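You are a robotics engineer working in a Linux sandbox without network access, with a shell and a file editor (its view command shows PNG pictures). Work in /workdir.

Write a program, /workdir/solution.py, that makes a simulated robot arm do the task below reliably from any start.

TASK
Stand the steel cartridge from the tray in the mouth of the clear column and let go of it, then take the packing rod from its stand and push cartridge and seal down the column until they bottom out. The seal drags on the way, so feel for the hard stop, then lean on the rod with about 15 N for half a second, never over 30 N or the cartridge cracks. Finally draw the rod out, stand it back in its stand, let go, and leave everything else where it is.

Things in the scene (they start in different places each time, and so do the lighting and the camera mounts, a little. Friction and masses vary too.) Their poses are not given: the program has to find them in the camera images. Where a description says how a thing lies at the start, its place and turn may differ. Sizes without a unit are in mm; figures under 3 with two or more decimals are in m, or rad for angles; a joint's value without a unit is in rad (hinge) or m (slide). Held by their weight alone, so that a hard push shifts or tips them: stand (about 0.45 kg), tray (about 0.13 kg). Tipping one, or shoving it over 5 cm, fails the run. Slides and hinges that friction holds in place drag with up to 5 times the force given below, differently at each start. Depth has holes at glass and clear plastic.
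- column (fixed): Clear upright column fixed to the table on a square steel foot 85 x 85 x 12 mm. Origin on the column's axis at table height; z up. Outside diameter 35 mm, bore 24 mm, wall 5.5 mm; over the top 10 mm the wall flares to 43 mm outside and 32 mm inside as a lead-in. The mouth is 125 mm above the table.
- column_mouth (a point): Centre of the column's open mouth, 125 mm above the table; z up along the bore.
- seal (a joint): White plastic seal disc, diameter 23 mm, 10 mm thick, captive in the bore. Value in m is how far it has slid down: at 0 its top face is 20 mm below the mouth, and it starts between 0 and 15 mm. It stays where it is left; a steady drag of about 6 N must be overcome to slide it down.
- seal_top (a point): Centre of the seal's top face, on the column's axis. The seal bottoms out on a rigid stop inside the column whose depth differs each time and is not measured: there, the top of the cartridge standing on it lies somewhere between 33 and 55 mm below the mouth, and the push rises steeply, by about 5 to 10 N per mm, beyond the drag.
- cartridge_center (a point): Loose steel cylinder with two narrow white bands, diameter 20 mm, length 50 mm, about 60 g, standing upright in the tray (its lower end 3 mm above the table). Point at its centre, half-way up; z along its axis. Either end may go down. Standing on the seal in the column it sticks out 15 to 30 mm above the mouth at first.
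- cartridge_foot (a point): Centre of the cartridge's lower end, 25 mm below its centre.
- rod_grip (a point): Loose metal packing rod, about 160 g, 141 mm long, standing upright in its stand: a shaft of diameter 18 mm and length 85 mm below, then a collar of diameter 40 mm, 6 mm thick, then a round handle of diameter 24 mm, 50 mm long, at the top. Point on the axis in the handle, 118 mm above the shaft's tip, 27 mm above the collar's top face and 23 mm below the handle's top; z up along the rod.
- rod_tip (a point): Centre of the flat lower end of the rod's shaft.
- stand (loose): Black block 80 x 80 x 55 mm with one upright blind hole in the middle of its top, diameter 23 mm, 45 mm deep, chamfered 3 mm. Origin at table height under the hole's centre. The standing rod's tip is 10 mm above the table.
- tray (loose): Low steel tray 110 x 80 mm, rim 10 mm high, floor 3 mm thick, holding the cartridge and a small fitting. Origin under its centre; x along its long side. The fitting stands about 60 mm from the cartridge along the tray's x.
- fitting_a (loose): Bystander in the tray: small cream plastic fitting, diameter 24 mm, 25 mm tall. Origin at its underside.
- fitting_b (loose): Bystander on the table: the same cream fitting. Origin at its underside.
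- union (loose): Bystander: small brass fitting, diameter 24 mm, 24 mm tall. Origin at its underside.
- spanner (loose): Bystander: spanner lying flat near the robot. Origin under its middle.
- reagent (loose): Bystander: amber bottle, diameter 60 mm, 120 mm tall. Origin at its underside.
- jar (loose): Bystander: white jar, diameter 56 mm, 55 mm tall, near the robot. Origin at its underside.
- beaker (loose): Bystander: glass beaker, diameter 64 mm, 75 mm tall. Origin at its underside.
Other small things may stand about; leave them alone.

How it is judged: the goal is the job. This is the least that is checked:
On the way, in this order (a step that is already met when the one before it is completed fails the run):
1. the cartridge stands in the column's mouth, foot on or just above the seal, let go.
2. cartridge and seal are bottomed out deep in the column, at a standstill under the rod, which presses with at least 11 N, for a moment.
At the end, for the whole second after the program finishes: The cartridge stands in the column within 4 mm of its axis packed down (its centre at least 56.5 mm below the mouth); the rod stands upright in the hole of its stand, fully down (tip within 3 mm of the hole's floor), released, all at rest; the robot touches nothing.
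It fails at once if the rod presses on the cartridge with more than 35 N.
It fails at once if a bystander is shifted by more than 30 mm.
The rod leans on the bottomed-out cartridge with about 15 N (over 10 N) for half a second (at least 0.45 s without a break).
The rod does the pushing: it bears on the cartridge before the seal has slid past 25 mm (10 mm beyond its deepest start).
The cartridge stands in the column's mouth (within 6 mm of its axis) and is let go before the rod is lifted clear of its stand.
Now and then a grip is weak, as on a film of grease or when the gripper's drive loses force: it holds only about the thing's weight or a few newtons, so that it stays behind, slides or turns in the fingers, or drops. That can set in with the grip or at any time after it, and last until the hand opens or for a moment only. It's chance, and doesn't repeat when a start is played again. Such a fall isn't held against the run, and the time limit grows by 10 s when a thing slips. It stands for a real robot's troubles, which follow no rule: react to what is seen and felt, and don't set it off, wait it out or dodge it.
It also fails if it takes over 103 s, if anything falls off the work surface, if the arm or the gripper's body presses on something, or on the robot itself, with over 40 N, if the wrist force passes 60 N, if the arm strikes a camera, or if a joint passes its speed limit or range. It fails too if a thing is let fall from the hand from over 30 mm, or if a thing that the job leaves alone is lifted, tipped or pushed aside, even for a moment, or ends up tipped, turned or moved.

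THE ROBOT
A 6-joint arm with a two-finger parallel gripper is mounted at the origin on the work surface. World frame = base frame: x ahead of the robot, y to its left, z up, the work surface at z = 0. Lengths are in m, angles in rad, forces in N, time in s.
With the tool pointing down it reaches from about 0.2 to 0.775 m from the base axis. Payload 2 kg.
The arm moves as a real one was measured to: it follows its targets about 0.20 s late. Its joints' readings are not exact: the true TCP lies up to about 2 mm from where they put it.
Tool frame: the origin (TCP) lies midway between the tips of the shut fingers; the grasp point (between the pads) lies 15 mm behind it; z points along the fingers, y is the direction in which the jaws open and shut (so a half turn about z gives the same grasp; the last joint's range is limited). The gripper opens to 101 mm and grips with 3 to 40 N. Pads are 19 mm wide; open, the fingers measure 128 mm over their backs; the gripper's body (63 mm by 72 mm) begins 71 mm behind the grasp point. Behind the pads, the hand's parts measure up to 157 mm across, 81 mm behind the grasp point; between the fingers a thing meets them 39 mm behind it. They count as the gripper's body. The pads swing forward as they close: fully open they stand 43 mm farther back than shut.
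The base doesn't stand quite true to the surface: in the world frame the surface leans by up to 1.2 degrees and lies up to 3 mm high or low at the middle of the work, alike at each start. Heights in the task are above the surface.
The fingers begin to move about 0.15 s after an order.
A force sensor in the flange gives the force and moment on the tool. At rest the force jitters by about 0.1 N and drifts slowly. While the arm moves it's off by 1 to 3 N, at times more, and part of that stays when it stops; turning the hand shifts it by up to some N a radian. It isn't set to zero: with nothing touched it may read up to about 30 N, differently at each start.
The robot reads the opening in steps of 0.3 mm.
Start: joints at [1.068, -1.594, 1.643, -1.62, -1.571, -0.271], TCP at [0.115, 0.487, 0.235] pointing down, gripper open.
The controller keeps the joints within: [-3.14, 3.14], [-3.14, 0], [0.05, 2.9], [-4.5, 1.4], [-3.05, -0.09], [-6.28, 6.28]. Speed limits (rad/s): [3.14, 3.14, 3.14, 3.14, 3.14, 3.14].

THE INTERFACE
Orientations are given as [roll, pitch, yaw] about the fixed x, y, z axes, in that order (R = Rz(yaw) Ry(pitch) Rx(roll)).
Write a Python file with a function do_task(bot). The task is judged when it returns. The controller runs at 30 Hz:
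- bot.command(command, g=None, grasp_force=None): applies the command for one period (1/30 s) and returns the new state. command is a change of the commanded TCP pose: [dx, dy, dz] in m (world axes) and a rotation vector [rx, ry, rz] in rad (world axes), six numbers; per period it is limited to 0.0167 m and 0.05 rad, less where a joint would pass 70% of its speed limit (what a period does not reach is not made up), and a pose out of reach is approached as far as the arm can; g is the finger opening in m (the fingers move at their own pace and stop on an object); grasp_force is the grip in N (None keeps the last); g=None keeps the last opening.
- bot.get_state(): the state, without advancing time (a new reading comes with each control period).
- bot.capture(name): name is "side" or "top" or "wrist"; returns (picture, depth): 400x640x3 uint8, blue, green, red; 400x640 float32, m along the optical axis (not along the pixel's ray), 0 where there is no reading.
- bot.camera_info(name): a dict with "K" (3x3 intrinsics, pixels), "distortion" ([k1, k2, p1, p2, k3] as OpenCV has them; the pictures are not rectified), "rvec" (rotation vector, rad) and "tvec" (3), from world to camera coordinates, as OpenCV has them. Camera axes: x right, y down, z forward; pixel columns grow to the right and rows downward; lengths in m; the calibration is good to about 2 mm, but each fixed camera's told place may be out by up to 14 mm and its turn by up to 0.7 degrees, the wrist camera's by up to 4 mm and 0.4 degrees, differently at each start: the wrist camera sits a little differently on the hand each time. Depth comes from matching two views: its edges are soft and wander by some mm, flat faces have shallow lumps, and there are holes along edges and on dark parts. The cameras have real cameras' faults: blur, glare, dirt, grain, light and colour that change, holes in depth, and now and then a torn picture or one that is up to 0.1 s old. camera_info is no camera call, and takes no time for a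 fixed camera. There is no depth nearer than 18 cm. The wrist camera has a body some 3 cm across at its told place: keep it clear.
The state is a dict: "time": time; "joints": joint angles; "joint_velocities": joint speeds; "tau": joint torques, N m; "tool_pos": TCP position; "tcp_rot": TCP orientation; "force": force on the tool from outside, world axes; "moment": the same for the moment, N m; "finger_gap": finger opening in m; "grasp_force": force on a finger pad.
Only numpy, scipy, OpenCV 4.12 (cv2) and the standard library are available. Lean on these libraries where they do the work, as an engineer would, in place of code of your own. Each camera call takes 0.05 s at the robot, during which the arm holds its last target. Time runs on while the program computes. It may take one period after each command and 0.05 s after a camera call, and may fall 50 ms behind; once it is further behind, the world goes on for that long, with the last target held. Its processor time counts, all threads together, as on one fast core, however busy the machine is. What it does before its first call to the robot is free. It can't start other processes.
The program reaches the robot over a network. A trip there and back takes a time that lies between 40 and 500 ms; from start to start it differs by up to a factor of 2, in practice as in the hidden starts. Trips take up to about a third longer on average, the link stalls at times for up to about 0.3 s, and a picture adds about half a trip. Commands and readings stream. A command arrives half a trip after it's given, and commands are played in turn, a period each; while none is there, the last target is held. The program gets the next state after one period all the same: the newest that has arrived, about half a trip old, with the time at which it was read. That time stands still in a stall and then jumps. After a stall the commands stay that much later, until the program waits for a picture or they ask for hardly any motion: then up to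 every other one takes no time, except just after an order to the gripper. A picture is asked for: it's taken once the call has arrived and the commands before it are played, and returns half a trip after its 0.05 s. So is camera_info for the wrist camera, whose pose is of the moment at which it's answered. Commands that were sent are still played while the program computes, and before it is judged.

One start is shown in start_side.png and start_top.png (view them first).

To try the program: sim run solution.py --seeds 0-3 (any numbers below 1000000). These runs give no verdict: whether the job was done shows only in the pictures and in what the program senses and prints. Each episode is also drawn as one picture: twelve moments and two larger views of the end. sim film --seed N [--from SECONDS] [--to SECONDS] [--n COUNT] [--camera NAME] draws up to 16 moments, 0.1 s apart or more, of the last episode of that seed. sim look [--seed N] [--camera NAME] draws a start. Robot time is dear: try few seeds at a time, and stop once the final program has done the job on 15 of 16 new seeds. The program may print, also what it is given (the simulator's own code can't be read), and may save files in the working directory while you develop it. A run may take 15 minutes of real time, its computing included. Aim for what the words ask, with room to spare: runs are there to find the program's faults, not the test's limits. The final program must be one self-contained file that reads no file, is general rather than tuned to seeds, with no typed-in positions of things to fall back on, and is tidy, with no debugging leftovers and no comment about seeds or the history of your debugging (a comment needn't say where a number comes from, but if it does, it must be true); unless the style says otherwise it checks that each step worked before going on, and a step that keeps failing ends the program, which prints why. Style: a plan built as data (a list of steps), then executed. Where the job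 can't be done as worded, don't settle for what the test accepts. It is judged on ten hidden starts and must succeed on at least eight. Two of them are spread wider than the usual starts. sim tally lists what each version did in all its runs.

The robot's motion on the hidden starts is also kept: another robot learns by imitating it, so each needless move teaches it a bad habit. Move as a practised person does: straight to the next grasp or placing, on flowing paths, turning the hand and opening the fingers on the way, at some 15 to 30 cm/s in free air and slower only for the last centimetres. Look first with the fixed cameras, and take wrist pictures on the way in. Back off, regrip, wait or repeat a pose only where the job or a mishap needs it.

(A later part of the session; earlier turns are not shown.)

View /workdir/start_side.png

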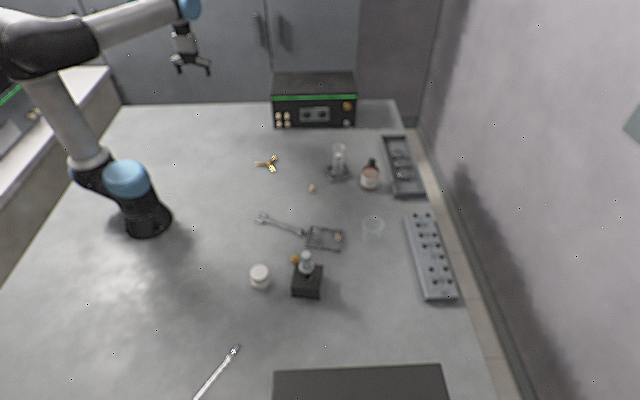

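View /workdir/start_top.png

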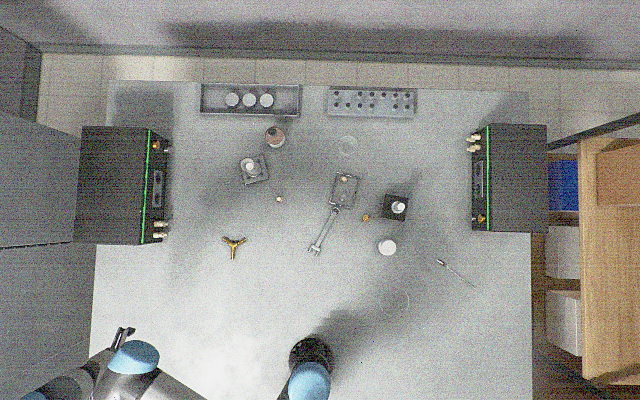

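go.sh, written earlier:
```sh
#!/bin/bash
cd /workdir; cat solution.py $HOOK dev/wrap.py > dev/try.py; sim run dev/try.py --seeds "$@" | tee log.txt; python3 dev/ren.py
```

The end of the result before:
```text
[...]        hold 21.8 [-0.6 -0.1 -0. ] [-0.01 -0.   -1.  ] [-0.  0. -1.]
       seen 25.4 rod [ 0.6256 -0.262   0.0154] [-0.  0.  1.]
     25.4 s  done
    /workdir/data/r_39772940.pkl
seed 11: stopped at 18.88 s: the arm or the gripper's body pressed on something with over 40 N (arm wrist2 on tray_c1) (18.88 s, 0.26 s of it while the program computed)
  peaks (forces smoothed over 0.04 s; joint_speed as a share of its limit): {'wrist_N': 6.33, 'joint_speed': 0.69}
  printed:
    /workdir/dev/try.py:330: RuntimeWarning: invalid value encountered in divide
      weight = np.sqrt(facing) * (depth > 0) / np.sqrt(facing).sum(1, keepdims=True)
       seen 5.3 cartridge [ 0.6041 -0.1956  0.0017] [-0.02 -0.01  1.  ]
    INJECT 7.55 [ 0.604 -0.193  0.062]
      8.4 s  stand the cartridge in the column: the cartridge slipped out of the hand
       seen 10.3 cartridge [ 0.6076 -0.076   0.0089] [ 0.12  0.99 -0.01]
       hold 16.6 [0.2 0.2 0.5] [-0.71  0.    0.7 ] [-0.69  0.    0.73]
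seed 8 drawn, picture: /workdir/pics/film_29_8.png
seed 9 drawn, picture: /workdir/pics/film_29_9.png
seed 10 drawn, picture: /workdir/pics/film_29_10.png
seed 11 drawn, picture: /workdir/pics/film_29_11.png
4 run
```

```bash
cd /workdir; sim film --seed 8 --from 8.5 --to 12 --n 12 --camera wrist
```

View /workdir/pics/film_29_8.png

```text
picture: /workdir/pics/part_0_8.png
```

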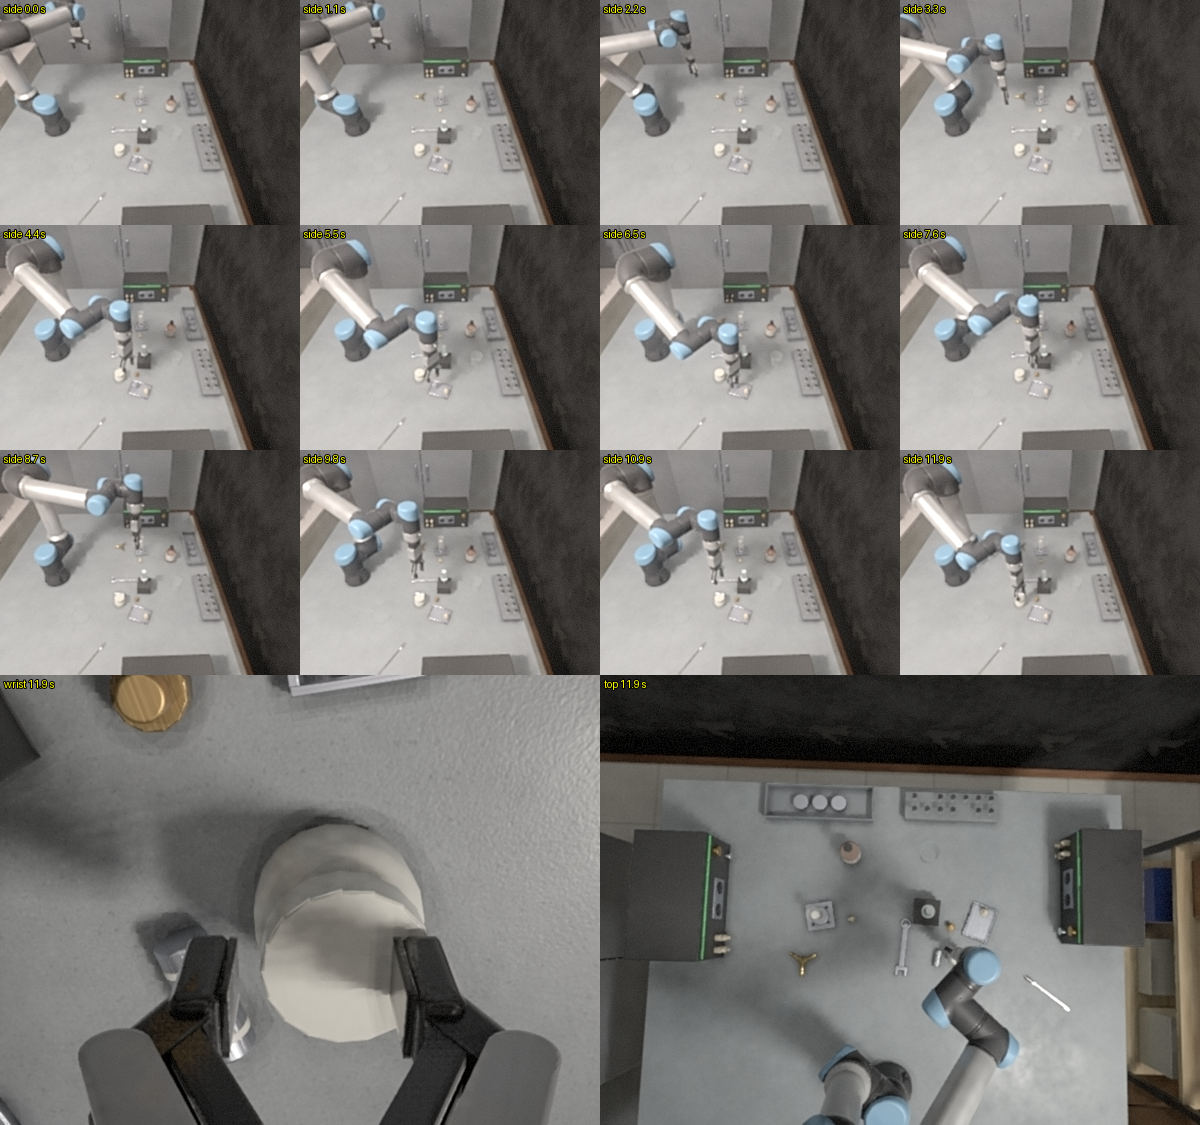

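```bash
cd /workdir; cat > /tmp/e.py <<'E'
import sys;sys.path.insert(0,'/workdir/dev');from ed import edit
edit([
('(depth > 0) / np.sqrt(facing).sum(1, keepdims=True)','(depth > 0) / (np.sqrt(facing).sum(1, keepdims=True) + 1)'),
('''def best_match(view, points, thing, guesses, least, sunk=-np.inf):
    """The best of the guesses, refined, if at least that share of it is confirmed; else None.

    Points less than `sunk` above a guess's foot are taken to belong to what it stands in.
    """
    if not guesses:
        return None
    confirmed, refuted = evidence(view, thing, guesses)
    for k in np.argsort(refuted - confirmed)[:3]:
        axis = refine(points[points[:, 2] > guesses[k].foot[2] + sunk], thing, guesses[k])
        (yes,), (no,) = evidence(view, thing, [axis])
        if yes > least and no < 0.3 * yes:
            return axis
    return None
''','''def matches(view, points, thing, guesses, least, sunk=-np.inf):
    """The best distinct guesses, refined, of which at least a share is confirmed.

    Points less than `sunk` above a guess's foot are taken to belong to what it stands in.
    """
    if not guesses:
        return
    confirmed, refuted = evidence(view, thing, guesses)
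    scores, middles = confirmed - refuted, np.array([guess.at(thing.length / 2) for guess in guesses])
    for _ in range(5):
        best = np.argmax(scores)
        if scores[best] < least / 3:
            return
        scores[np.linalg.norm(middles - middles[best], axis=1) < 0.008] = -1
        axis = refine(points[points[:, 2] > guesses[best].foot[2] + sunk], thing, guesses[best])
        (yes,), (no,) = evidence(view, thing, [axis])
        if yes > least and no < 0.3 * yes:
            yield axis


def stands_out(points, thing, axis):
    """Whether the upper half of a match is free, and not part of something larger."""
    distance = thing.distance(points[points[:, 2] > axis.at(thing.length / 2)[2]], axis)
    return np.sum((distance > 0.003) & (distance < 0.012)) < 0.4 * np.sum(abs(distance) < 0.003)
'''),
('''    axis = best_match(view, points, thing, guesses, 0.5, sunk=0.4 * thing.length)
    if axis:
        return axis
''','''    for axis in matches(view, points, thing, guesses, 0.55, sunk=0.4 * thing.length):
        if stands_out(points, thing, axis):
            return axis
'''),
('''    return best_match(view, points, thing, guesses, 0.5)
''','''    return next((axis for axis in matches(view, points, thing, guesses, 0.55) if stands_out(points, thing, axis)), None)
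'''),
('''    axis = best_match(view, points, thing, guesses, 0.2)
    return axis and axis.carried_by(hand.inv())
''','''    return next((axis.carried_by(hand.inv()) for axis in matches(view, points, thing, guesses, 0.2)), None)
'''),
('''    ends = [axis, Axis(axis.at(thing.length), -axis.up)] if len''','''    ends = [axis, thing.reversed(axis)] if len'''),
('''    def distance(self, points, axis):''','''    def reversed(self, axis):
        return Axis(axis.at(self.length), -axis.up)

    def distance(self, points, axis):'''),
('''        self.hold, self.taken_from = axis.carried_by(grasp.inv()), axis
''','''        self.hold, self.taken_from = axis.carried_by(grasp.inv()), axis
        if self.hold.up[2] > 0:
            self.hold = thing.reversed(self.hold)
'''),
('''    if np.hypot(*wrist[:2]) < 0.2:''','''    if np.hypot(*wrist[:2]) < 0.2 or wrist[2] < 0.17:'''),
('''        return axis.upright and flat_distance(axis.foot, mouth) < 0.015 and 0.03 < axis.foot[2] < mouth[2] - 0.012
''','''        return axis.upright and flat_distance(axis.foot, mouth) < 0.015 and 0.012 < mouth[2] - axis.foot[2] < 0.048
'''),
('''        heights = grid.heights(''','''        heights = grid.heights('''),
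('''        arm.opening = gaps[np.argmin(crowding(grasp))]
''','''        print("GRASP", crowding(grasp), grasp.r.apply(UP).round(2), grasp.r.apply([1, 0, 0]).round(2), grasp.p.round(4))
        arm.opening = gaps[np.argmin(crowding(grasp))]
'''),
('''        return np.median(pushes) if pushes else 0.0
''','''        self.drag = np.median(pushes) if len(pushes) > 10 else self.drag
        if self.drag is None:
            raise Mishap("the rod does not meet the cartridge")
'''),
('''        """Push briskly as far as the stop cannot be. `level` is the hand's pose with the rod's tip at the mouth.

        Returns the seal's drag.
        """''','''        """Push briskly as far as the stop cannot be, and gauge the drag.

        `level` is the hand's pose with the rod's tip at the mouth.
        """'''),
('''        self.hole = None    # centre of the floor of the stand's hole
''','''        self.hole = None    # centre of the floor of the stand's hole
        self.drag = None    # of the seal
'''),
('drag = self.push_down(level, zero)','self.push_down(level, zero)'),
('def feel_stop(self, drag, zero)','def feel_stop(self, zero)'),
('max(drag + 2.5, 12.0)','max(self.drag + 2.5, 12.0)'),
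('self.feel_stop(drag, zero)','self.feel_stop(zero)'),
('round(drag, 1)','round(self.drag, 1)'),
('peak > drag + 4','peak > self.drag + 4'),
('''            drag += 1.5
''','''            if peak:
                self.drag += 1.5  # it only dragged harder
'''),
('''            if axis:
                self.register(thing, axis)
                return view
''','''            if axis and not self.is_seal(thing, axis):
                self.register(thing, axis)
                return view
'''),
('''    def in_stand(self, axis):''','''    def is_seal(self, thing, axis):
        top, mouth = axis.at(thing.length), self.column_mouth()
        return flat_distance(top, mouth) < 0.015 and top[2] < mouth[2]

    def in_stand(self, axis):'''),
])
E
python3 /tmp/e.py
cat > dev/re_.py <<'E'
import sys;sys.path.insert(0,'.')
import solution as S
from solution import *
import pickle,time,glob
np.set_printoptions(suppress=True,precision=4,linewidth=170)
ev=S.evidence; notes=[]
def e2(v,t,a):
    r=ev(v,t,a)
    notes.append('y%.2f/n%.2f'%(r[0][0],r[1][0]) if len(a)==1 else 'g%.2f'%(r[0]-r[1]).max())
    return r
S.evidence=e2
so=S.stands_out
def s2(points,thing,axis):
    d=thing.distance(points[points[:, 2] > axis.at(thing.length / 2)[2]], axis); notes.append('c%.2f'%(np.sum((d>.003)&(d<.012))/max(1,np.sum(abs(d)<.003)))); return so(points,thing,axis)
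S.stands_out=s2
for k in sys.argv[1:]:
    o=pickle.load(open('data/r%s.pkl'%k,'rb'));L=Lens(o['info']['wrist'])
    for n,a,kw,r,t in o['calls']:
        if n not in('find_loose','find_held'): continue
        v=View(a[0][1],L,Pose(*a[0][2]));th=ROD if a[1]=='rod' else CARTRIDGE;notes.clear()
        x=find_loose(v,th,a[2]) if n=='find_loose' else find_held(v,th,Pose(*a[2]),Axis(*a[3]))
        print(k,n,a[1],notes,x and (x.foot,x.up.round(2)),round(t,2))
E
python3 dev/re_.py 2 6 7 10;  python3 dev/mkhook.py 0 0.06 0.17 > dev/h.py; HOOK=dev/h.py dev/go.sh 8-11
```

```text
2 find_loose cartridge ['g0.64', 'y0.91/n0.04', 'c0.03'] (array([ 0.6488, -0.203 ,  0.001 ]), array([ 0.02, -0.01,  1.  ])) 0.02
2 find_held cartridge ['g0.81', 'y0.88/n0.06'] (array([-0.0007,  0.    ,  0.0372]), array([ 0., -0., -1.])) 0.04
2 find_loose rod ['g0.46', 'y0.63/n0.04', 'c0.03'] (array([0.5477, 0.2634, 0.0084]), array([ 0.  , -0.01,  1.  ])) 0.03
2 find_held rod ['g0.24', 'y0.29/n0.03'] (array([-0.0006,  0.0007,  0.1035]), array([ 0.01, -0.01, -1.  ])) 0.05
2 find_held rod ['g0.27', 'y0.31/n0.03'] (array([-0.0007,  0.0004,  0.1034]), array([ 0.01, -0.  , -1.  ])) 0.06
2 find_loose rod ['g0.49', 'y0.64/n0.05', 'c0.04'] (array([0.5477, 0.2635, 0.0087]), array([ 0.01, -0.  ,  1.  ])) 0.05
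6 find_loose cartridge ['g0.73', 'y0.89/n0.07', 'c0.03'] (array([ 0.6461, -0.1989,  0.0002]), array([ 0.  , -0.01,  1.  ])) 0.02
6 find_held cartridge ['g0.77', 'y0.84/n0.05'] (array([-0.0003, -0.0001,  0.0374]), array([ 0.01, -0.  , -1.  ])) 0.03
6 find_loose rod ['g0.51', 'y0.64/n0.04', 'c0.03'] (array([0.5905, 0.1579, 0.0088]), array([ 0.  , -0.02,  1.  ])) 0.03
6 find_held rod ['g0.23', 'y0.27/n0.04'] (array([-0.0003, -0.0004,  0.1034]), array([ 0.,  0., -1.])) 0.07
6 find_held rod ['g0.24', 'y0.28/n0.04'] (array([-0.0004, -0.0002,  0.1033]), array([ 0.,  0., -1.])) 0.05
6 find_loose rod ['g0.55', 'y0.63/n0.03', 'c0.02'] (array([0.5884, 0.1563, 0.009 ]), array([ 0.02, -0.01,  1.  ])) 0.04
7 find_loose cartridge ['g0.64', 'y0.83/n0.13', 'c0.03'] (array([0.6114, 0.2061, 0.0013]), array([-0.01, -0.02,  1.  ])) 0.02
7 find_held cartridge ['g0.73', 'y0.89/n0.07'] (array([ 0.0003, -0.0003,  0.0377]), array([ 0.01, -0.  , -1.  ])) 0.03
7 find_loose rod ['g0.58', 'y0.61/n0.07', 'c0.03'] (array([ 0.6563, -0.1925,  0.0073]), array([ 0.01, -0.  ,  1.  ])) 0.04
7 find_held rod ['g0.21', 'y0.28/n0.02'] (array([-0.0012, -0.0003,  0.1036]), array([ 0.01, -0.  , -1.  ])) 0.06
7 find_held rod ['g0.25', 'y0.29/n0.04'] (array([-0.0011, -0.0001,  0.1037]), array([ 0.01, -0.  , -1.  ])) 0.06
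7 find_loose rod ['g0.47', 'y0.61/n0.07', 'c0.03'] (array([ 0.658 , -0.1934,  0.0074]), array([ 0., -0.,  1.])) 0.04
10 find_loose cartridge ['g0.70', 'y0.91/n0.06', 'c0.02'] (array([0.6178, 0.1439, 0.0068]), array([-0.01,  0.01,  1.  ])) 0.02
10 find_loose cartridge ['g0.57', 'y0.56/n0.02', 'c0.00'] (array([0.5178, 0.0268, 0.0468]), array([ 0.  , -0.04,  1.  ])) 0.02
10 find_loose rod ['g0.51', 'y0.63/n0.05', 'c0.03'] (array([ 0.6276, -0.2633,  0.0152]), array([-0.02,  0.01,  1.  ])) 0.02
10 find_held rod ['g0.28', 'y0.31/n0.03'] (array([ 0.0013, -0.    ,  0.1033]), array([-0.01, -0.  , -1.  ])) 0.07
10 find_held rod ['g0.24', 'y0.30/n0.04'] (array([ 0.0007, -0.0001,  0.1033]), array([-0.,  0., -1.])) 0.09
10 find_loose rod ['g0.58', 'y0.63/n0.05', 'c0.03'] (array([ 0.6256, -0.262 ,  0.0154]), array([-0.,  0.,  1.])) 0.04
seed 8: ran (22.59 s, 0.16 s of it while the program computed)
  peaks (forces smoothed over 0.04 s; joint_speed as a share of its limit): {'wrist_N': 4.7, 'joint_speed': 0.28}
  printed:
       seen 5.1 cartridge [ 0.4851 -0.2717  0.    ] [-0.01 -0.01  1.  ]
    GRASP [np.float64(0.0), np.float64(1.0)] [ 0. -0. -1.] [ 0.68 -0.73  0.  ] [ 0.4849 -0.2722  0.037 ]
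    INJECT 7.3917 [ 0.488 -0.253  0.096]
      8.2 s  stand the cartridge in the column: the cartridge slipped out of the hand
       seen 10.3 cartridge [0.7209 0.1352 0.0682] [-0.01 -0.01  1.  ]
    GRASP [np.float64(0.5196152422706631), np.float64(1.519615242270663)] [ 0.  0. -1.] [ 0.99 -0.16 -0.  ] [0.7206 0.1349 0.1052]
     12.0 s  stand the cartridge in the column: the fingers missed the cartridge
       seen 13.3 cartridge [0.7223 0.1351 0.0686] [-0.01 -0.01  1.  ]
    GRASP [np.float64(0.0), np.float64(1.0)] [-0. -0. -1.] [ 0.99 -0.16 -0.  ] [0.7216 0.1348 0.1056]
     14.9 s  stand the cartridge in the column: the fingers missed the cartridge
       seen 16.3 cartridge [0.7219 0.1349 0.0686] [-0.01 -0.    1.  ]
    GRASP [np.float64(0.6708203932499369), np.float64(1.670820393249937)] [-0. -0. -1.] [ 0.99 -0.16 -0.  ] [0.7216 0.1348 0.1056]
     18.2 s  stand the cartridge in the column: the fingers missed the cartridge
       seen 19.6 cartridge [0.7211 0.1344 0.0687] [0.01 0.01 1.  ]
    GRASP [np.float64(0.9949874371066199), np.float64(2.081665382639197)] [-0. -0. -1.] [ 0.99 -0.16 -0.  ] [0.7214 0.135  0.1057]
     21.2 s  stand the cartridge in the column: the fingers missed the cartridge
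    Stopped: could not stand the cartridge in the column in 5 tries.
    /workdir/data/r_119117012.pkl
seed 9: ran (45.88 s, 0.37 s of it while the program computed)
  peaks (forces smoothed over 0.04 s; joint_speed as a share of its limit): {'wrist_N': 20.86, 'joint_speed': 0.68}
  printed:
       seen 5.0 cartridge [ 0.5802 -0.0354  0.0048] [0.01 0.01 1.  ]
    GRASP [np.float64(0.0), np.float64(1.0)] [ 0.  0. -1.] [ 0.91 -0.42 -0.  ] [ 0.5804 -0.0351  0.0418]
    INJECT 7.1667 [ 0.581 -0.032  0.061]
      8.0 s  stand the cartridge in the column: the cartridge slipped out of the hand
       seen 10.3 cartridge [0.5716 0.082  0.0111] [-0.04  1.    0.  ]
    GRASP [np.float64(0.0), np.float64(1.0)] [-0.02  0.52 -0.85] [ 0.03 -0.85 -0.52] [0.5712 0.092  0.0112]
       hold 16.6 [1.6 2.3 1. ] [ 0.85  0.   -0.52] [ 0.84 -0.05 -0.53]
       seen 24.8 rod [ 0.6207 -0.1552  0.0123] [-0.01  0.    1.  ]
    GRASP [np.float64(0.0), np.float64(1.0)] [ 0.  0. -1.] [ 0.85 -0.53  0.  ] [ 0.6191 -0.1551  0.1153]
       hold 29.7 [1.2 0.2 0.7] [ 0.  0. -1.] [-0.01 -0.   -1.  ]
    DRAG 12.1 peak 22.569134121157315 depth 42.5
       hold 40.9 [-0.1  0.  -0.1] [-0.01 -0.   -1.  ] [-0.01 -0.   -1.  ]
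       seen 44.5 rod [ 0.6186 -0.1551  0.0123] [-0.01  0.01  1.  ]
     44.5 s  done
    /workdir/data/r_3887258.pkl
seed 10: ran (45.75 s, 0.47 s of it while the program computed)
  peaks (forces smoothed over 0.04 s; joint_speed as a share of its limit): {'wrist_N': 18.86, 'joint_speed': 0.44}
  printed:
       seen 4.6 cartridge [0.6172 0.1435 0.0067] [0.   0.03 1.  ]
    GRASP [np.float64(0.0), np.float64(1.0)] [ 0.  0. -1.] [ 1.   -0.04  0.  ] [0.6173 0.1447 0.0437]
    INJECT 6.8333 [0.617 0.143 0.058]
      7.7 s  stand the cartridge in the column: the cartridge slipped out of the hand
       seen 10.8 cartridge [0.5839 0.1093 0.0134] [-0.45 -0.89 -0.01]
    GRASP [np.float64(0.3), np.float64(1.0)] [-0.31 -0.62 -0.72] [ 0.32  0.64 -0.7 ] [0.5777 0.0969 0.0154]
       hold 16.6 [-0.   0.   0.5] [ 0.71 -0.   -0.7 ] [ 0.71 -0.   -0.7 ]
       seen 24.4 rod [ 0.6266 -0.262   0.0153] [-0.01 -0.    1.  ]
    GRASP [np.float64(0.6), np.float64(1.6)] [ 0. -0. -1.] [ 0.79 -0.62  0.  ] [ 0.6251 -0.2627  0.1183]
     26.6 s  pack the cartridge down: the grip on the rod gave way
       seen 28.2 rod [ 0.6268 -0.263   0.0155] [-0.01  0.    1.  ]
    GRASP [np.float64(0.0), np.float64(1.0)] [ 0.  0. -1.] [ 0.79 -0.62  0.  ] [ 0.625  -0.2625  0.1184]
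       hold 32.7 [ 1.1 -0.2  0.5] [ 0.  0. -1.] [-0.01  0.   -1.  ]
    DRAG 12.7 peak 22.122491629065422 depth 34.9
       hold 40.7 [ 0.1 -0.2  0.1] [-0.01  0.   -1.  ] [-0.01  0.   -1.  ]
       seen 44.3 rod [ 0.6256 -0.2625  0.0154] [-0.01  0.    1.  ]
     44.3 s  done
    /workdir/data/r_924524590.pkl
seed 11: ran (44.51 s, 0.47 s of it while the program computed)
  peaks (forces smoothed over 0.04 s; joint_speed as a share of its limit): {'wrist_N': 19.55, 'joint_speed': 0.44}
  printed:
       seen 5.3 cartridge [ 0.6038 -0.1957  0.0017] [-0.02 -0.01  1.  ]
    GRASP [np.float64(0.0), np.float64(1.0)] [-0. -0. -1.] [ 0.81 -0.58  0.  ] [ 0.6029 -0.196   0.0387]
    INJECT 7.8167 [ 0.605 -0.162  0.087]
      8.7 s  stand the cartridge in the column: the cartridge slipped out of the hand
       seen 10.6 cartridge [ 0.6063 -0.0057  0.0091] [ 0.1   1.   -0.01]
    GRASP [np.float64(1.4142135623730951), np.float64(2.414213562373095)] [-0.03 -0.32 -0.95] [-0.09 -0.94  0.32] [0.6095 0.0268 0.0051]
       hold 18.4 [-1.2  0.2  0.3] [-0.95 -0.   -0.31] [-0.95  0.01 -0.33]
       seen 26.0 rod [ 0.6992 -0.0639  0.0089] [ 0.   -0.01  1.  ]
    GRASP [np.float64(0.0), np.float64(1.0)] [ 0. -0. -1.] [ 0.88  0.47 -0.  ] [ 0.6994 -0.0648  0.1119]
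       hold 30.4 [0.  0.1 0.4] [-0.  0. -1.] [-0. -0. -1.]
    DRAG 12.1 peak 20.839154982030642 depth 37.8
       hold 39.4 [-0.1  0.1  0.1] [-0. -0. -1.] [ 0. -0. -1.]
       seen 43.1 rod [ 0.6991 -0.065   0.009 ] [0.   0.01 1.  ]
     43.1 s  done
    /workdir/data/r_577116704.pkl
seed 8 drawn, picture: /workdir/pics/film_33_8.png
seed 9 drawn, picture: /workdir/pics/film_33_9.png
seed 10 drawn, picture: /workdir/pics/film_33_10.png
seed 11 drawn, picture: /workdir/pics/film_33_11.png
4 run
```

```bash
cd /workdir; python3 dev/re_.py 8 9 10 11 | grep cartr; cat > dev/ch.py <<'E'
import sys;sys.path.insert(0,'.')
from solution import *
import pickle
np.set_printoptions(suppress=True,precision=3,linewidth=170)
A=[]
for k in sys.argv[1:]:
    o=pickle.load(open('data/r%s.pkl'%k,'rb'))
    for n,a,kw,r,t in o['calls']:
        if n!='spot_changes': continue
        L=Lens(o['info']['top']);b,c=[View(x[1],L,Pose(*x[2])) for x in a]
        print(k,r,spot_changes(b,c))
        v=(b.depth>0)&(c.depth>0); ri=ndimage.uniform_filter(np.where(v,c.cloud[...,2]-b.cloud[...,2],0),3)
        im=cv2.applyColorMap(np.clip(ri/.03*255,0,255).astype(np.uint8),cv2.COLORMAP_TURBO);im[~v]=0
        pic=[p for m,p,d,s in o['pics'] if d.shape==c.depth.shape and (d==c.depth).all()][0]
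        A.append(np.hstack([pic[60:330,150:500],im[60:330,150:500]]))
if len(A)%2: A.append(A[0]*0)
cv2.imwrite('pics/v.png',np.vstack([np.hstack(A[i:i+2]) for i in range(0,len(A),2)]))
E
python3 dev/ch.py 8 9 10 11; python3 dev/pl.py 9 10 11
```

View /workdir/pics/v.png

View /workdir/pics/p.png

```text
8 find_loose cartridge ['g0.70', 'y0.87/n0.07', 'c0.01'] (array([ 0.4851, -0.2717,  0.    ]), array([-0.01, -0.01,  1.  ])) 0.02
8 find_loose cartridge ['g0.71', 'y0.75/n0.01', 'c0.04'] (array([0.7209, 0.1352, 0.0682]), array([-0.01, -0.01,  1.  ])) 0.03
8 find_loose cartridge ['g0.73', 'y0.74/n0.02', 'c0.02'] (array([0.7223, 0.1351, 0.0686]), array([-0.01, -0.01,  1.  ])) 0.02
8 find_loose cartridge ['g0.72', 'y0.74/n0.02', 'c0.03'] (array([0.7219, 0.1349, 0.0686]), array([-0.01, -0.  ,  1.  ])) 0.03
8 find_loose cartridge ['g0.72', 'y0.74/n0.02', 'c0.07'] (array([0.7211, 0.1344, 0.0687]), array([0.01, 0.01, 1.  ])) 0.02
9 find_loose cartridge ['g0.65', 'y0.89/n0.07', 'c0.02'] (array([ 0.5802, -0.0354,  0.0048]), array([0.01, 0.01, 1.  ])) 0.02
9 find_loose cartridge ['g0.59', 'y0.86/n0.07', 'c0.00'] (array([0.5716, 0.082 , 0.0111]), array([-0.04,  1.  ,  0.  ])) 0.09
9 find_held cartridge ['g0.79', 'y0.85/n0.06'] (array([-0.0325,  0.0023,  0.0219]), array([ 0.84, -0.05, -0.53])) 0.03
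10 find_loose cartridge ['g0.68', 'y0.87/n0.09', 'c0.02'] (array([0.6172, 0.1435, 0.0067]), array([0.  , 0.03, 1.  ])) 0.02
10 find_loose cartridge ['g0.56', 'y0.57/n0.02', 'c0.00'] (array([0.5177, 0.026 , 0.0472]), array([-0.  , -0.01,  1.  ])) 0.01
10 find_loose cartridge ['g0.60', 'y0.79/n0.16', 'c0.23'] (array([0.5839, 0.1093, 0.0134]), array([-0.45, -0.89, -0.01])) 0.09
10 find_held cartridge ['g0.78', 'y0.86/n0.03'] (array([-0.0242,  0.    ,  0.0274]), array([ 0.71, -0.  , -0.7 ])) 0.05
11 find_loose cartridge ['g0.62', 'y0.88/n0.08', 'c0.02'] (array([ 0.6038, -0.1957,  0.0017]), array([-0.02, -0.01,  1.  ])) 0.03
11 find_loose cartridge ['g0.44', 'y0.88/n0.08', 'c0.00'] (array([ 0.6063, -0.0057,  0.0091]), array([ 0.1 ,  1.  , -0.01])) 0.1
11 find_held cartridge ['g0.74', 'y0.79/n0.14'] (array([0.031 , 0.0002, 0.007 ]), array([-0.95,  0.01, -0.33])) 0.04
8 [array([0.691, 0.116, 0.035])] [array([0.691, 0.116, 0.035])]
9 [] []
9 [array([0.556, 0.111, 0.015])] [array([0.556, 0.111, 0.015])]
10 [] []
10 [array([0.567, 0.095, 0.015])] [array([0.567, 0.095, 0.015])]
11 [array([0.596, 0.019, 0.016])] [array([0.596, 0.019, 0.016])]
```

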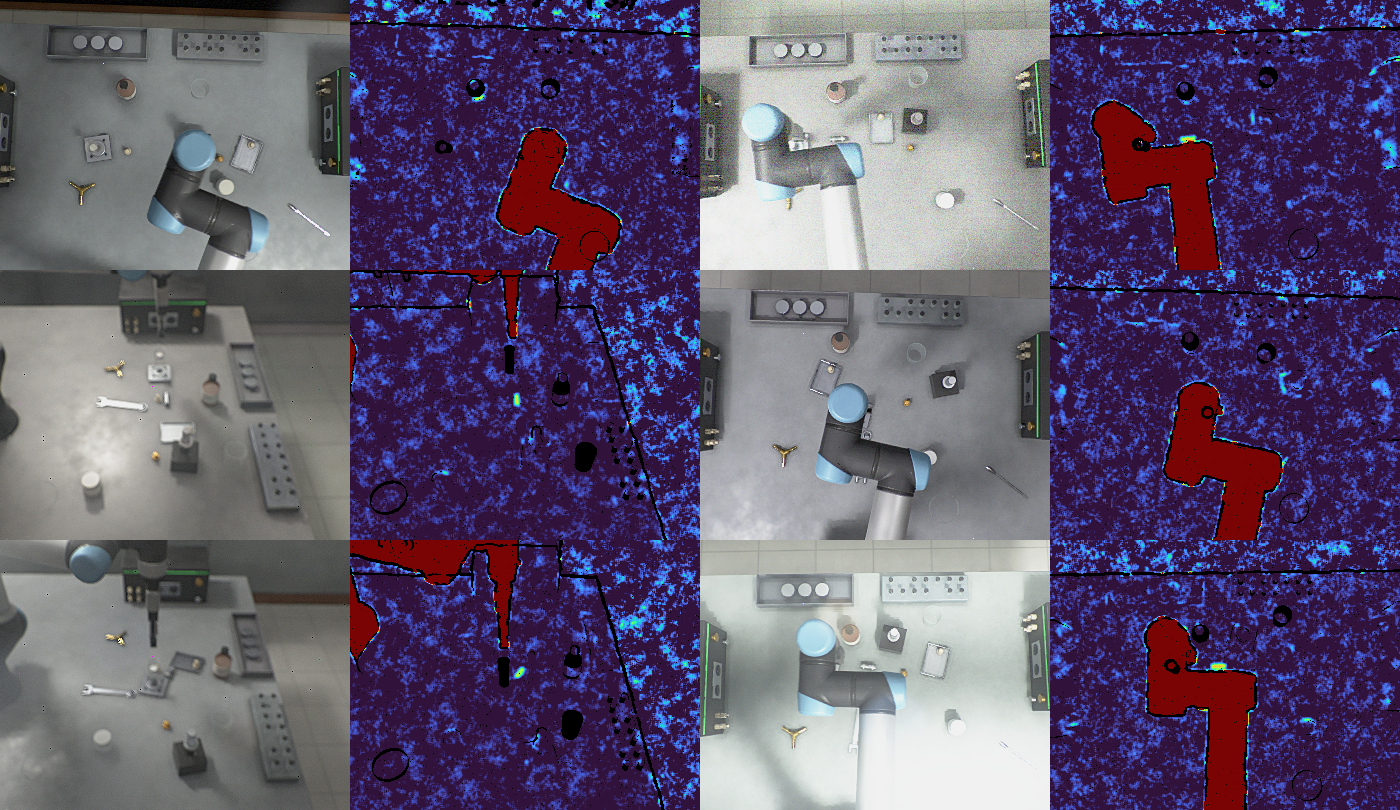

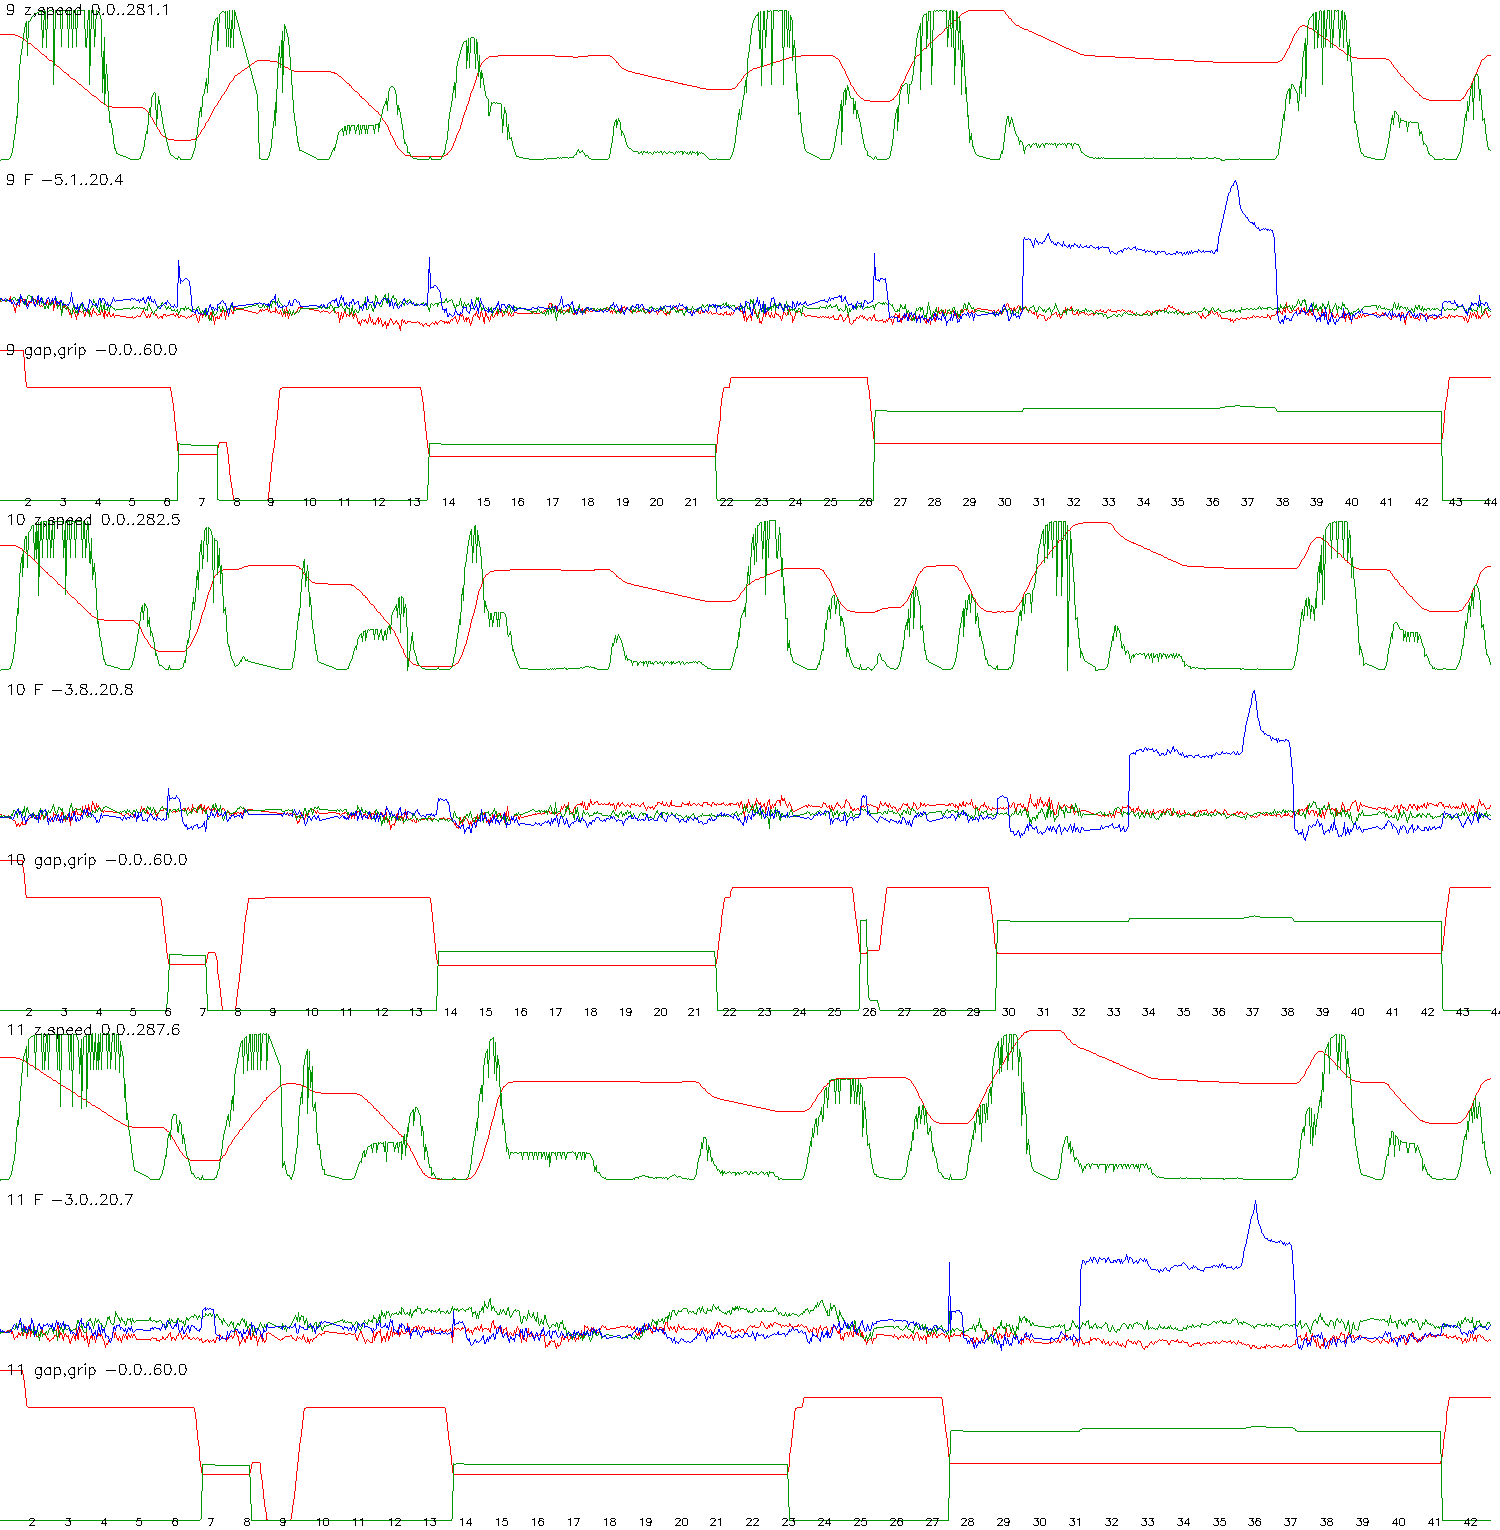

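```bash
cd /workdir; cat > /tmp/e.py <<'E'
import sys;sys.path.insert(0,'/workdir/dev');from ed import edit
edit([
('''    valid = (before.depth > 0) & (now.depth > 0)
    risen = ndimage.uniform_filter(np.where(valid, now.cloud[..., 2] - before.cloud[..., 2], 0), 3)
    arm = ndimage.binary_dilation((now.depth > 0) & (now.cloud[..., 2] > 0.16), iterations=5)
    labels, _ = ndimage.label((risen > 0.009) & valid & ~arm)
    sizes = np.bincount(labels.ravel())[1:]
    places = [np.median(now.cloud[labels == k + 1], axis=0) for k in np.argsort(-sizes)[:8] if sizes[k] >= 25]
    return [place.astype(float) for place in places if 0.15 < np.hypot(*place[:2]) < 0.9 and place[2] > 0.005]
''','''    old, new = (cv2.medianBlur(np.where(view.depth > 0, view.cloud[..., 2], gap), 3)
                for view, gap in ((before, 1.0), (now, -1.0)))
    risen = new - cv2.dilate(old, np.ones((3, 3)))  # dilated, since edges wander
    arm = cv2.dilate(new, np.ones((7, 7))) > 0.16
    in_range = (np.hypot(now.cloud[..., 0], now.cloud[..., 1]) < 0.9) & (new > 0.005) & (now.depth > 0)
    labels, _ = ndimage.label((risen > 0.008) & in_range & ~arm)
    sizes = np.bincount(labels.ravel())[1:]
    return [np.median(now.cloud[labels == k + 1], axis=0).astype(float)
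            for k in np.argsort(-sizes)[:3] if sizes[k] >= 18]
'''),
('''    """The thing's axis, standing or lying close to a rough place, or None."""''','''    """Yield the axes at which the thing shows close to a rough place, standing ones before lying ones."""'''),
('''    for axis in matches(view, points, thing, guesses, 0.55, sunk=0.4 * thing.length):
        if stands_out(points, thing, axis):
            return axis
''','''    standing = matches(view, points, thing, guesses, 0.45, sunk=0.4 * thing.length)
    yield from (axis for axis in standing if stands_out(points, thing, axis))
'''),
('''    return next((axis for axis in matches(view, points, thing, guesses, 0.55) if stands_out(points, thing, axis)), None)
''','''    yield from (axis for axis in matches(view, points, thing, guesses, 0.55) if stands_out(points, thing, axis))
'''),
('guesses, 0.2)), None)','guesses, 0.15)), None)'),
('''            axis = find_loose(view, thing, top)
            if axis and not self.is_seal(thing, axis):
                self.register(thing, axis)
                return view
''','''            for axis in find_loose(view, thing, top):
                if self.could_rest(thing, axis):
                    self.register(thing, axis)
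                    return view
'''),
('''    def is_seal(self, thing, axis):
        top, mouth = axis.at(thing.length), self.column_mouth()
        return flat_distance(top, mouth) < 0.015 and top[2] < mouth[2]
''','''    def could_rest(self, thing, axis):
        """Whether something is there to carry it: this tells it from a bottle's cap or the seal."""
        top, mouth = axis.at(thing.length), self.column_mouth()
        if not axis.upright:
            return axis.at(thing.length / 2)[2] < 0.1
        return axis.foot[2] < 0.025 or (flat_distance(axis.foot, mouth) < 0.015 and top[2] > mouth[2])
'''),
('''            for name, first in self.first_views.items():
                now = View(self.bot.capture(name)[1], first.lens, first.pose)
                shift = self.obstacles.shift if name == "top" else 0
                places = [place + shift for place in spot_changes(first, now)]
                yield from [place for place in places if flat_distance(place, self.column_mouth()) > 0.025][:2]
''','''            places = []
            for name, first in self.first_views.items():
                now = View(self.bot.capture(name)[1], first.lens, first.pose)
                shift = self.obstacles.shift if name == "top" else 0
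                places += [place + shift for place in spot_changes(first, now) if place[2] < 0.11 or thing is ROD]
            places = [place for place in places if place[2] < 0.11 or flat_distance(place, self.column_mouth()) > 0.04]
            yield from sorted(places, key=lambda place: flat_distance(place, hand))[:3]
'''),
('''        for retreat in (False, True):''','''        hand = self.arm.pose.p
        for retreat in (False, True):'''),
('''        for top in self.likely_places(thing):
            stands = top[2] > thing.length - 0.01
''','''        for top in self.likely_places(thing):
            if np.hypot(*top[:2]) > 0.8:
                continue
            stands = top[2] > thing.length - 0.01
'''),
])
edit([("spot_changes(first, now) if place[2] < 0.11 or thing is ROD]","spot_changes(first, now)]"),
('''            if np.hypot(*top[:2]) > 0.8:
                continue
''',''),
("(np.hypot(now.cloud[..., 0], now.cloud[..., 1]) < 0.9)","(abs(np.hypot(now.cloud[..., 0], now.cloud[..., 1]) - 0.51) < 0.29)")])
E
python3 /tmp/e.py; sed -i "s/else tuple(r) if/else tuple(r) if/; s/tuple(r) if isinstance(r,tuple) else r,/tuple(r) if isinstance(r,tuple) else None if name=='find_loose' else r,/" dev/wrap.py; sed -i 's/x=find_loose(v,th,a\[2\])/x=next(find_loose(v,th,a[2]),None)/' dev/re_.py;  python3 dev/ch.py 8 9 10 11
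python3 dev/mkhook.py 1 0.1 0.22 > dev/h.py; HOOK=dev/h.py dev/go.sh 12-13; python3 dev/mkhook.py 2 0.1 0.2 > dev/h.py; HOOK=dev/h.py dev/go.sh 14-15
```

```text
8 [array([0.691, 0.116, 0.035])] []
9 [] [array([0.583, 0.116, 0.017])]
9 [array([0.556, 0.111, 0.015])] [array([0.556, 0.108, 0.015])]
10 [] []
10 [array([0.567, 0.095, 0.015])] [array([0.57 , 0.099, 0.015])]
11 [array([0.596, 0.019, 0.016])] [array([0.593, 0.019, 0.014])]
seed 12: ran (63.34 s, 1.0 s of it while the program computed)
  peaks (forces smoothed over 0.04 s; joint_speed as a share of its limit): {'wrist_N': 4.07, 'joint_speed': 0.27}
  printed:
       seen 3.7 cartridge [0.5232 0.325  0.004 ] [-0.02 -0.01  1.  ]
    GRASP [np.float64(0.0), np.float64(1.0)] [ 0. -0. -1.] [ 0.94  0.35 -0.  ] [0.5224 0.3242 0.0409]
       hold 8.1 [0.3 0.2 0.4] [-0.  0. -1.] [ 0.   -0.01 -1.  ]
       seen 12.2 rod [ 0.5505 -0.3101  0.0113] [-0.   -0.01  1.  ]
    GRASP [np.float64(0.0), np.float64(1.0)] [-0. -0. -1.] [ 0.81 -0.58  0.  ] [ 0.5499 -0.3114  0.1143]
    INJECT 15.0917 [ 0.582 -0.263  0.204]
     15.8 s  pack the cartridge down: the rod slipped out of the hand
     27.4 s  pack the cartridge down: the rod is nowhere to be seen
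     39.2 s  pack the cartridge down: the rod is nowhere to be seen
     50.2 s  pack the cartridge down: the rod is nowhere to be seen
     61.9 s  pack the cartridge down: the rod is nowhere to be seen
    Stopped: could not pack the cartridge down in 5 tries.
    /workdir/data/r_959939436.pkl
seed 13: stopped at 30.97 s: the arm or the gripper's body pressed on something with over 40 N (gripper body on column_c19) (30.97 s, 0.96 s of it while the program computed)
  peaks (forces smoothed over 0.04 s; joint_speed as a share of its limit): {'wrist_N': 41.26, 'joint_speed': 0.44}
  printed:
       seen 3.4 cartridge [0.4986 0.3699 0.0032] [-0.  0.  1.]
    GRASP [np.float64(0.0), np.float64(1.0)] [-0.  0. -1.] [0.94 0.35 0.  ] [0.4985 0.3699 0.0402]
       hold 7.5 [-0.  -0.1  0.2] [ 0. -0. -1.] [-0.    0.01 -1.  ]
       seen 11.3 rod [ 0.563  -0.2809  0.0113] [-0.    0.01  1.  ]
    GRASP [np.float64(0.0), np.float64(1.0)] [ 0. -0. -1.] [ 0.81 -0.58  0.  ] [ 0.5628 -0.2798  0.1143]
    INJECT 14.175 [ 0.562 -0.218  0.21 ]
     15.0 s  pack the cartridge down: the rod slipped out of the hand
       seen 19.5 rod [ 0.5515 -0.1753  0.0094] [0.11 0.99 0.12]
    GRASP [np.float64(0.0), np.float64(1.0)] [-0.02 -0.19 -0.98] [-0.11 -0.97  0.19] [ 0.5648 -0.0598  0.0202]
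     23.3 s  pack the cartridge down: the arm did not reach its target
     27.6 s  pack the cartridge down: the arm did not reach its target
       seen 28.3 rod [ 0.553  -0.1752  0.0095] [0.11 0.98 0.13]
    GRASP [np.float64(0.8999999999999999), np.float64(1.9)] [-0.02 -0.19 -0.98] [-0.11 -0.98  0.19] [ 0.5676 -0.0498  0.0221]
seed 12 drawn, picture: /workdir/pics/film_35_12.png
seed 13 drawn, picture: /workdir/pics/film_35_13.png
2 run
seed 14: ran (58.79 s, 0.96 s of it while the program computed)
  peaks (forces smoothed over 0.04 s; joint_speed as a share of its limit): {'wrist_N': 37.66, 'joint_speed': 0.44}
  printed:
       seen 3.8 cartridge [0.5179 0.3014 0.0029] [ 0.01 -0.01  1.  ]
    GRASP [np.float64(0.0), np.float64(1.0)] [ 0.  0. -1.] [0.94 0.35 0.  ] [0.5182 0.301  0.0399]
       hold 9.0 [-0.1  0.   0.3] [ 0.  0. -1.] [ 0.01 -0.   -1.  ]
       seen 12.8 rod [ 0.4607 -0.0764  0.0099] [-0.01 -0.01  1.  ]
    GRASP [np.float64(0.0), np.float64(1.0)] [ 0.  0. -1.] [ 0.91 -0.42  0.  ] [ 0.4591 -0.0781  0.1129]
       hold 17.1 [ 0.2 -0.7  0.6] [ 0.  0. -1.] [ 0.    0.01 -1.  ]
    DRAG 11.9 peak 20.090716988316494 depth 50.6
    INJECT 28.6917 [ 0.51  -0.307  0.25 ]
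     29.5 s  stand the rod in its stand: the rod slipped out of the hand
       seen 32.9 rod [ 0.4899 -0.2933  0.0078] [-0.27  0.95  0.13]
    GRASP [np.float64(0.4242640687119285), np.float64(1.0)] [ 0.11 -0.39 -0.91] [ 0.25 -0.88  0.4 ] [ 0.4581 -0.1807  0.0235]
       hold 38.5 [-2.7  2.9  6.8] [-0.85  0.   -0.52] [-0.82 -0.02 -0.57]
     41.6 s  stand the rod in its stand: the rod did not go into its stand
       hold 43.8 [ 0.1 -0.6 -0.2] [-0.82 -0.02 -0.57] [-0.83 -0.02 -0.56]
     46.9 s  stand the rod in its stand: the rod did not go into its stand
       hold 49.0 [0.1 0.6 0.1] [-0.83 -0.02 -0.56] [-0.82 -0.02 -0.56]
     52.1 s  stand the rod in its stand: the rod did not go into its stand
       hold 54.3 [-0.1 -0.3 -0.1] [-0.82 -0.02 -0.56] [-0.83 -0.02 -0.56]
     57.4 s  stand the rod in its stand: the rod did not go into its stand
    Stopped: could not stand the rod in its stand in 5 tries.
    /workdir/data/r_90579526.pkl
seed 15: ran (52.66 s, 0.95 s of it while the program computed)
  peaks (forces smoothed over 0.04 s; joint_speed as a share of its limit): {'wrist_N': 18.93, 'joint_speed': 0.68}
  printed:
       seen 5.2 cartridge [ 0.4987 -0.3207  0.0028] [0.   0.01 1.  ]
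    GRASP [np.float64(0.0), np.float64(1.0)] [ 0.  0. -1.] [ 0.68 -0.73  0.  ] [ 0.4988 -0.3204  0.0398]
       hold 10.6 [-0.2  0.2  0.2] [ 0.  0. -1.] [ 0.02 -0.01 -1.  ]
       seen 14.1 rod [0.5668 0.1598 0.0117] [-0.01 -0.01  1.  ]
    GRASP [np.float64(1.8384776310850237), np.float64(2.8384776310850235)] [ 0. -0. -1.] [ 0.99  0.16 -0.  ] [0.5659 0.1578 0.1147]
       hold 18.1 [ 0.7 -1.1  0.5] [-0.  0. -1.] [ 0.    0.01 -1.  ]
    DRAG 12.2 peak 20.84096132949243 depth 36.3
    INJECT 25.1083 [0.523 0.264 0.256]
     25.8 s  stand the rod in its stand: the rod slipped out of the hand
       seen 29.1 rod [0.5397 0.0912 0.0103] [ 0.55 -0.83  0.12]
    GRASP [np.float64(0.0), np.float64(1.0)] [-0.23  0.34 -0.91] [ 0.5  -0.76 -0.41] [ 0.6037 -0.0049  0.0211]
       hold 34.7 [ 1.5 -1.5  0.1] [ 0.85  0.   -0.52] [ 0.85  0.01 -0.52]
     38.0 s  stand the rod in its stand: the arm did not reach its target
       hold 40.4 [0.1 0.1 0. ] [ 0.85  0.01 -0.52] [ 0.85  0.01 -0.53]
     50.2 s  withdraw: the arm did not reach its target
       seen 51.2 rod [0.5628 0.1595 0.0119] [ 0.01 -0.02  1.  ]
     51.2 s  done
    /workdir/data/r_984832117.pkl
seed 14 drawn, picture: /workdir/pics/film_37_14.png
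seed 15 drawn, picture: /workdir/pics/film_37_15.png
2 run
```

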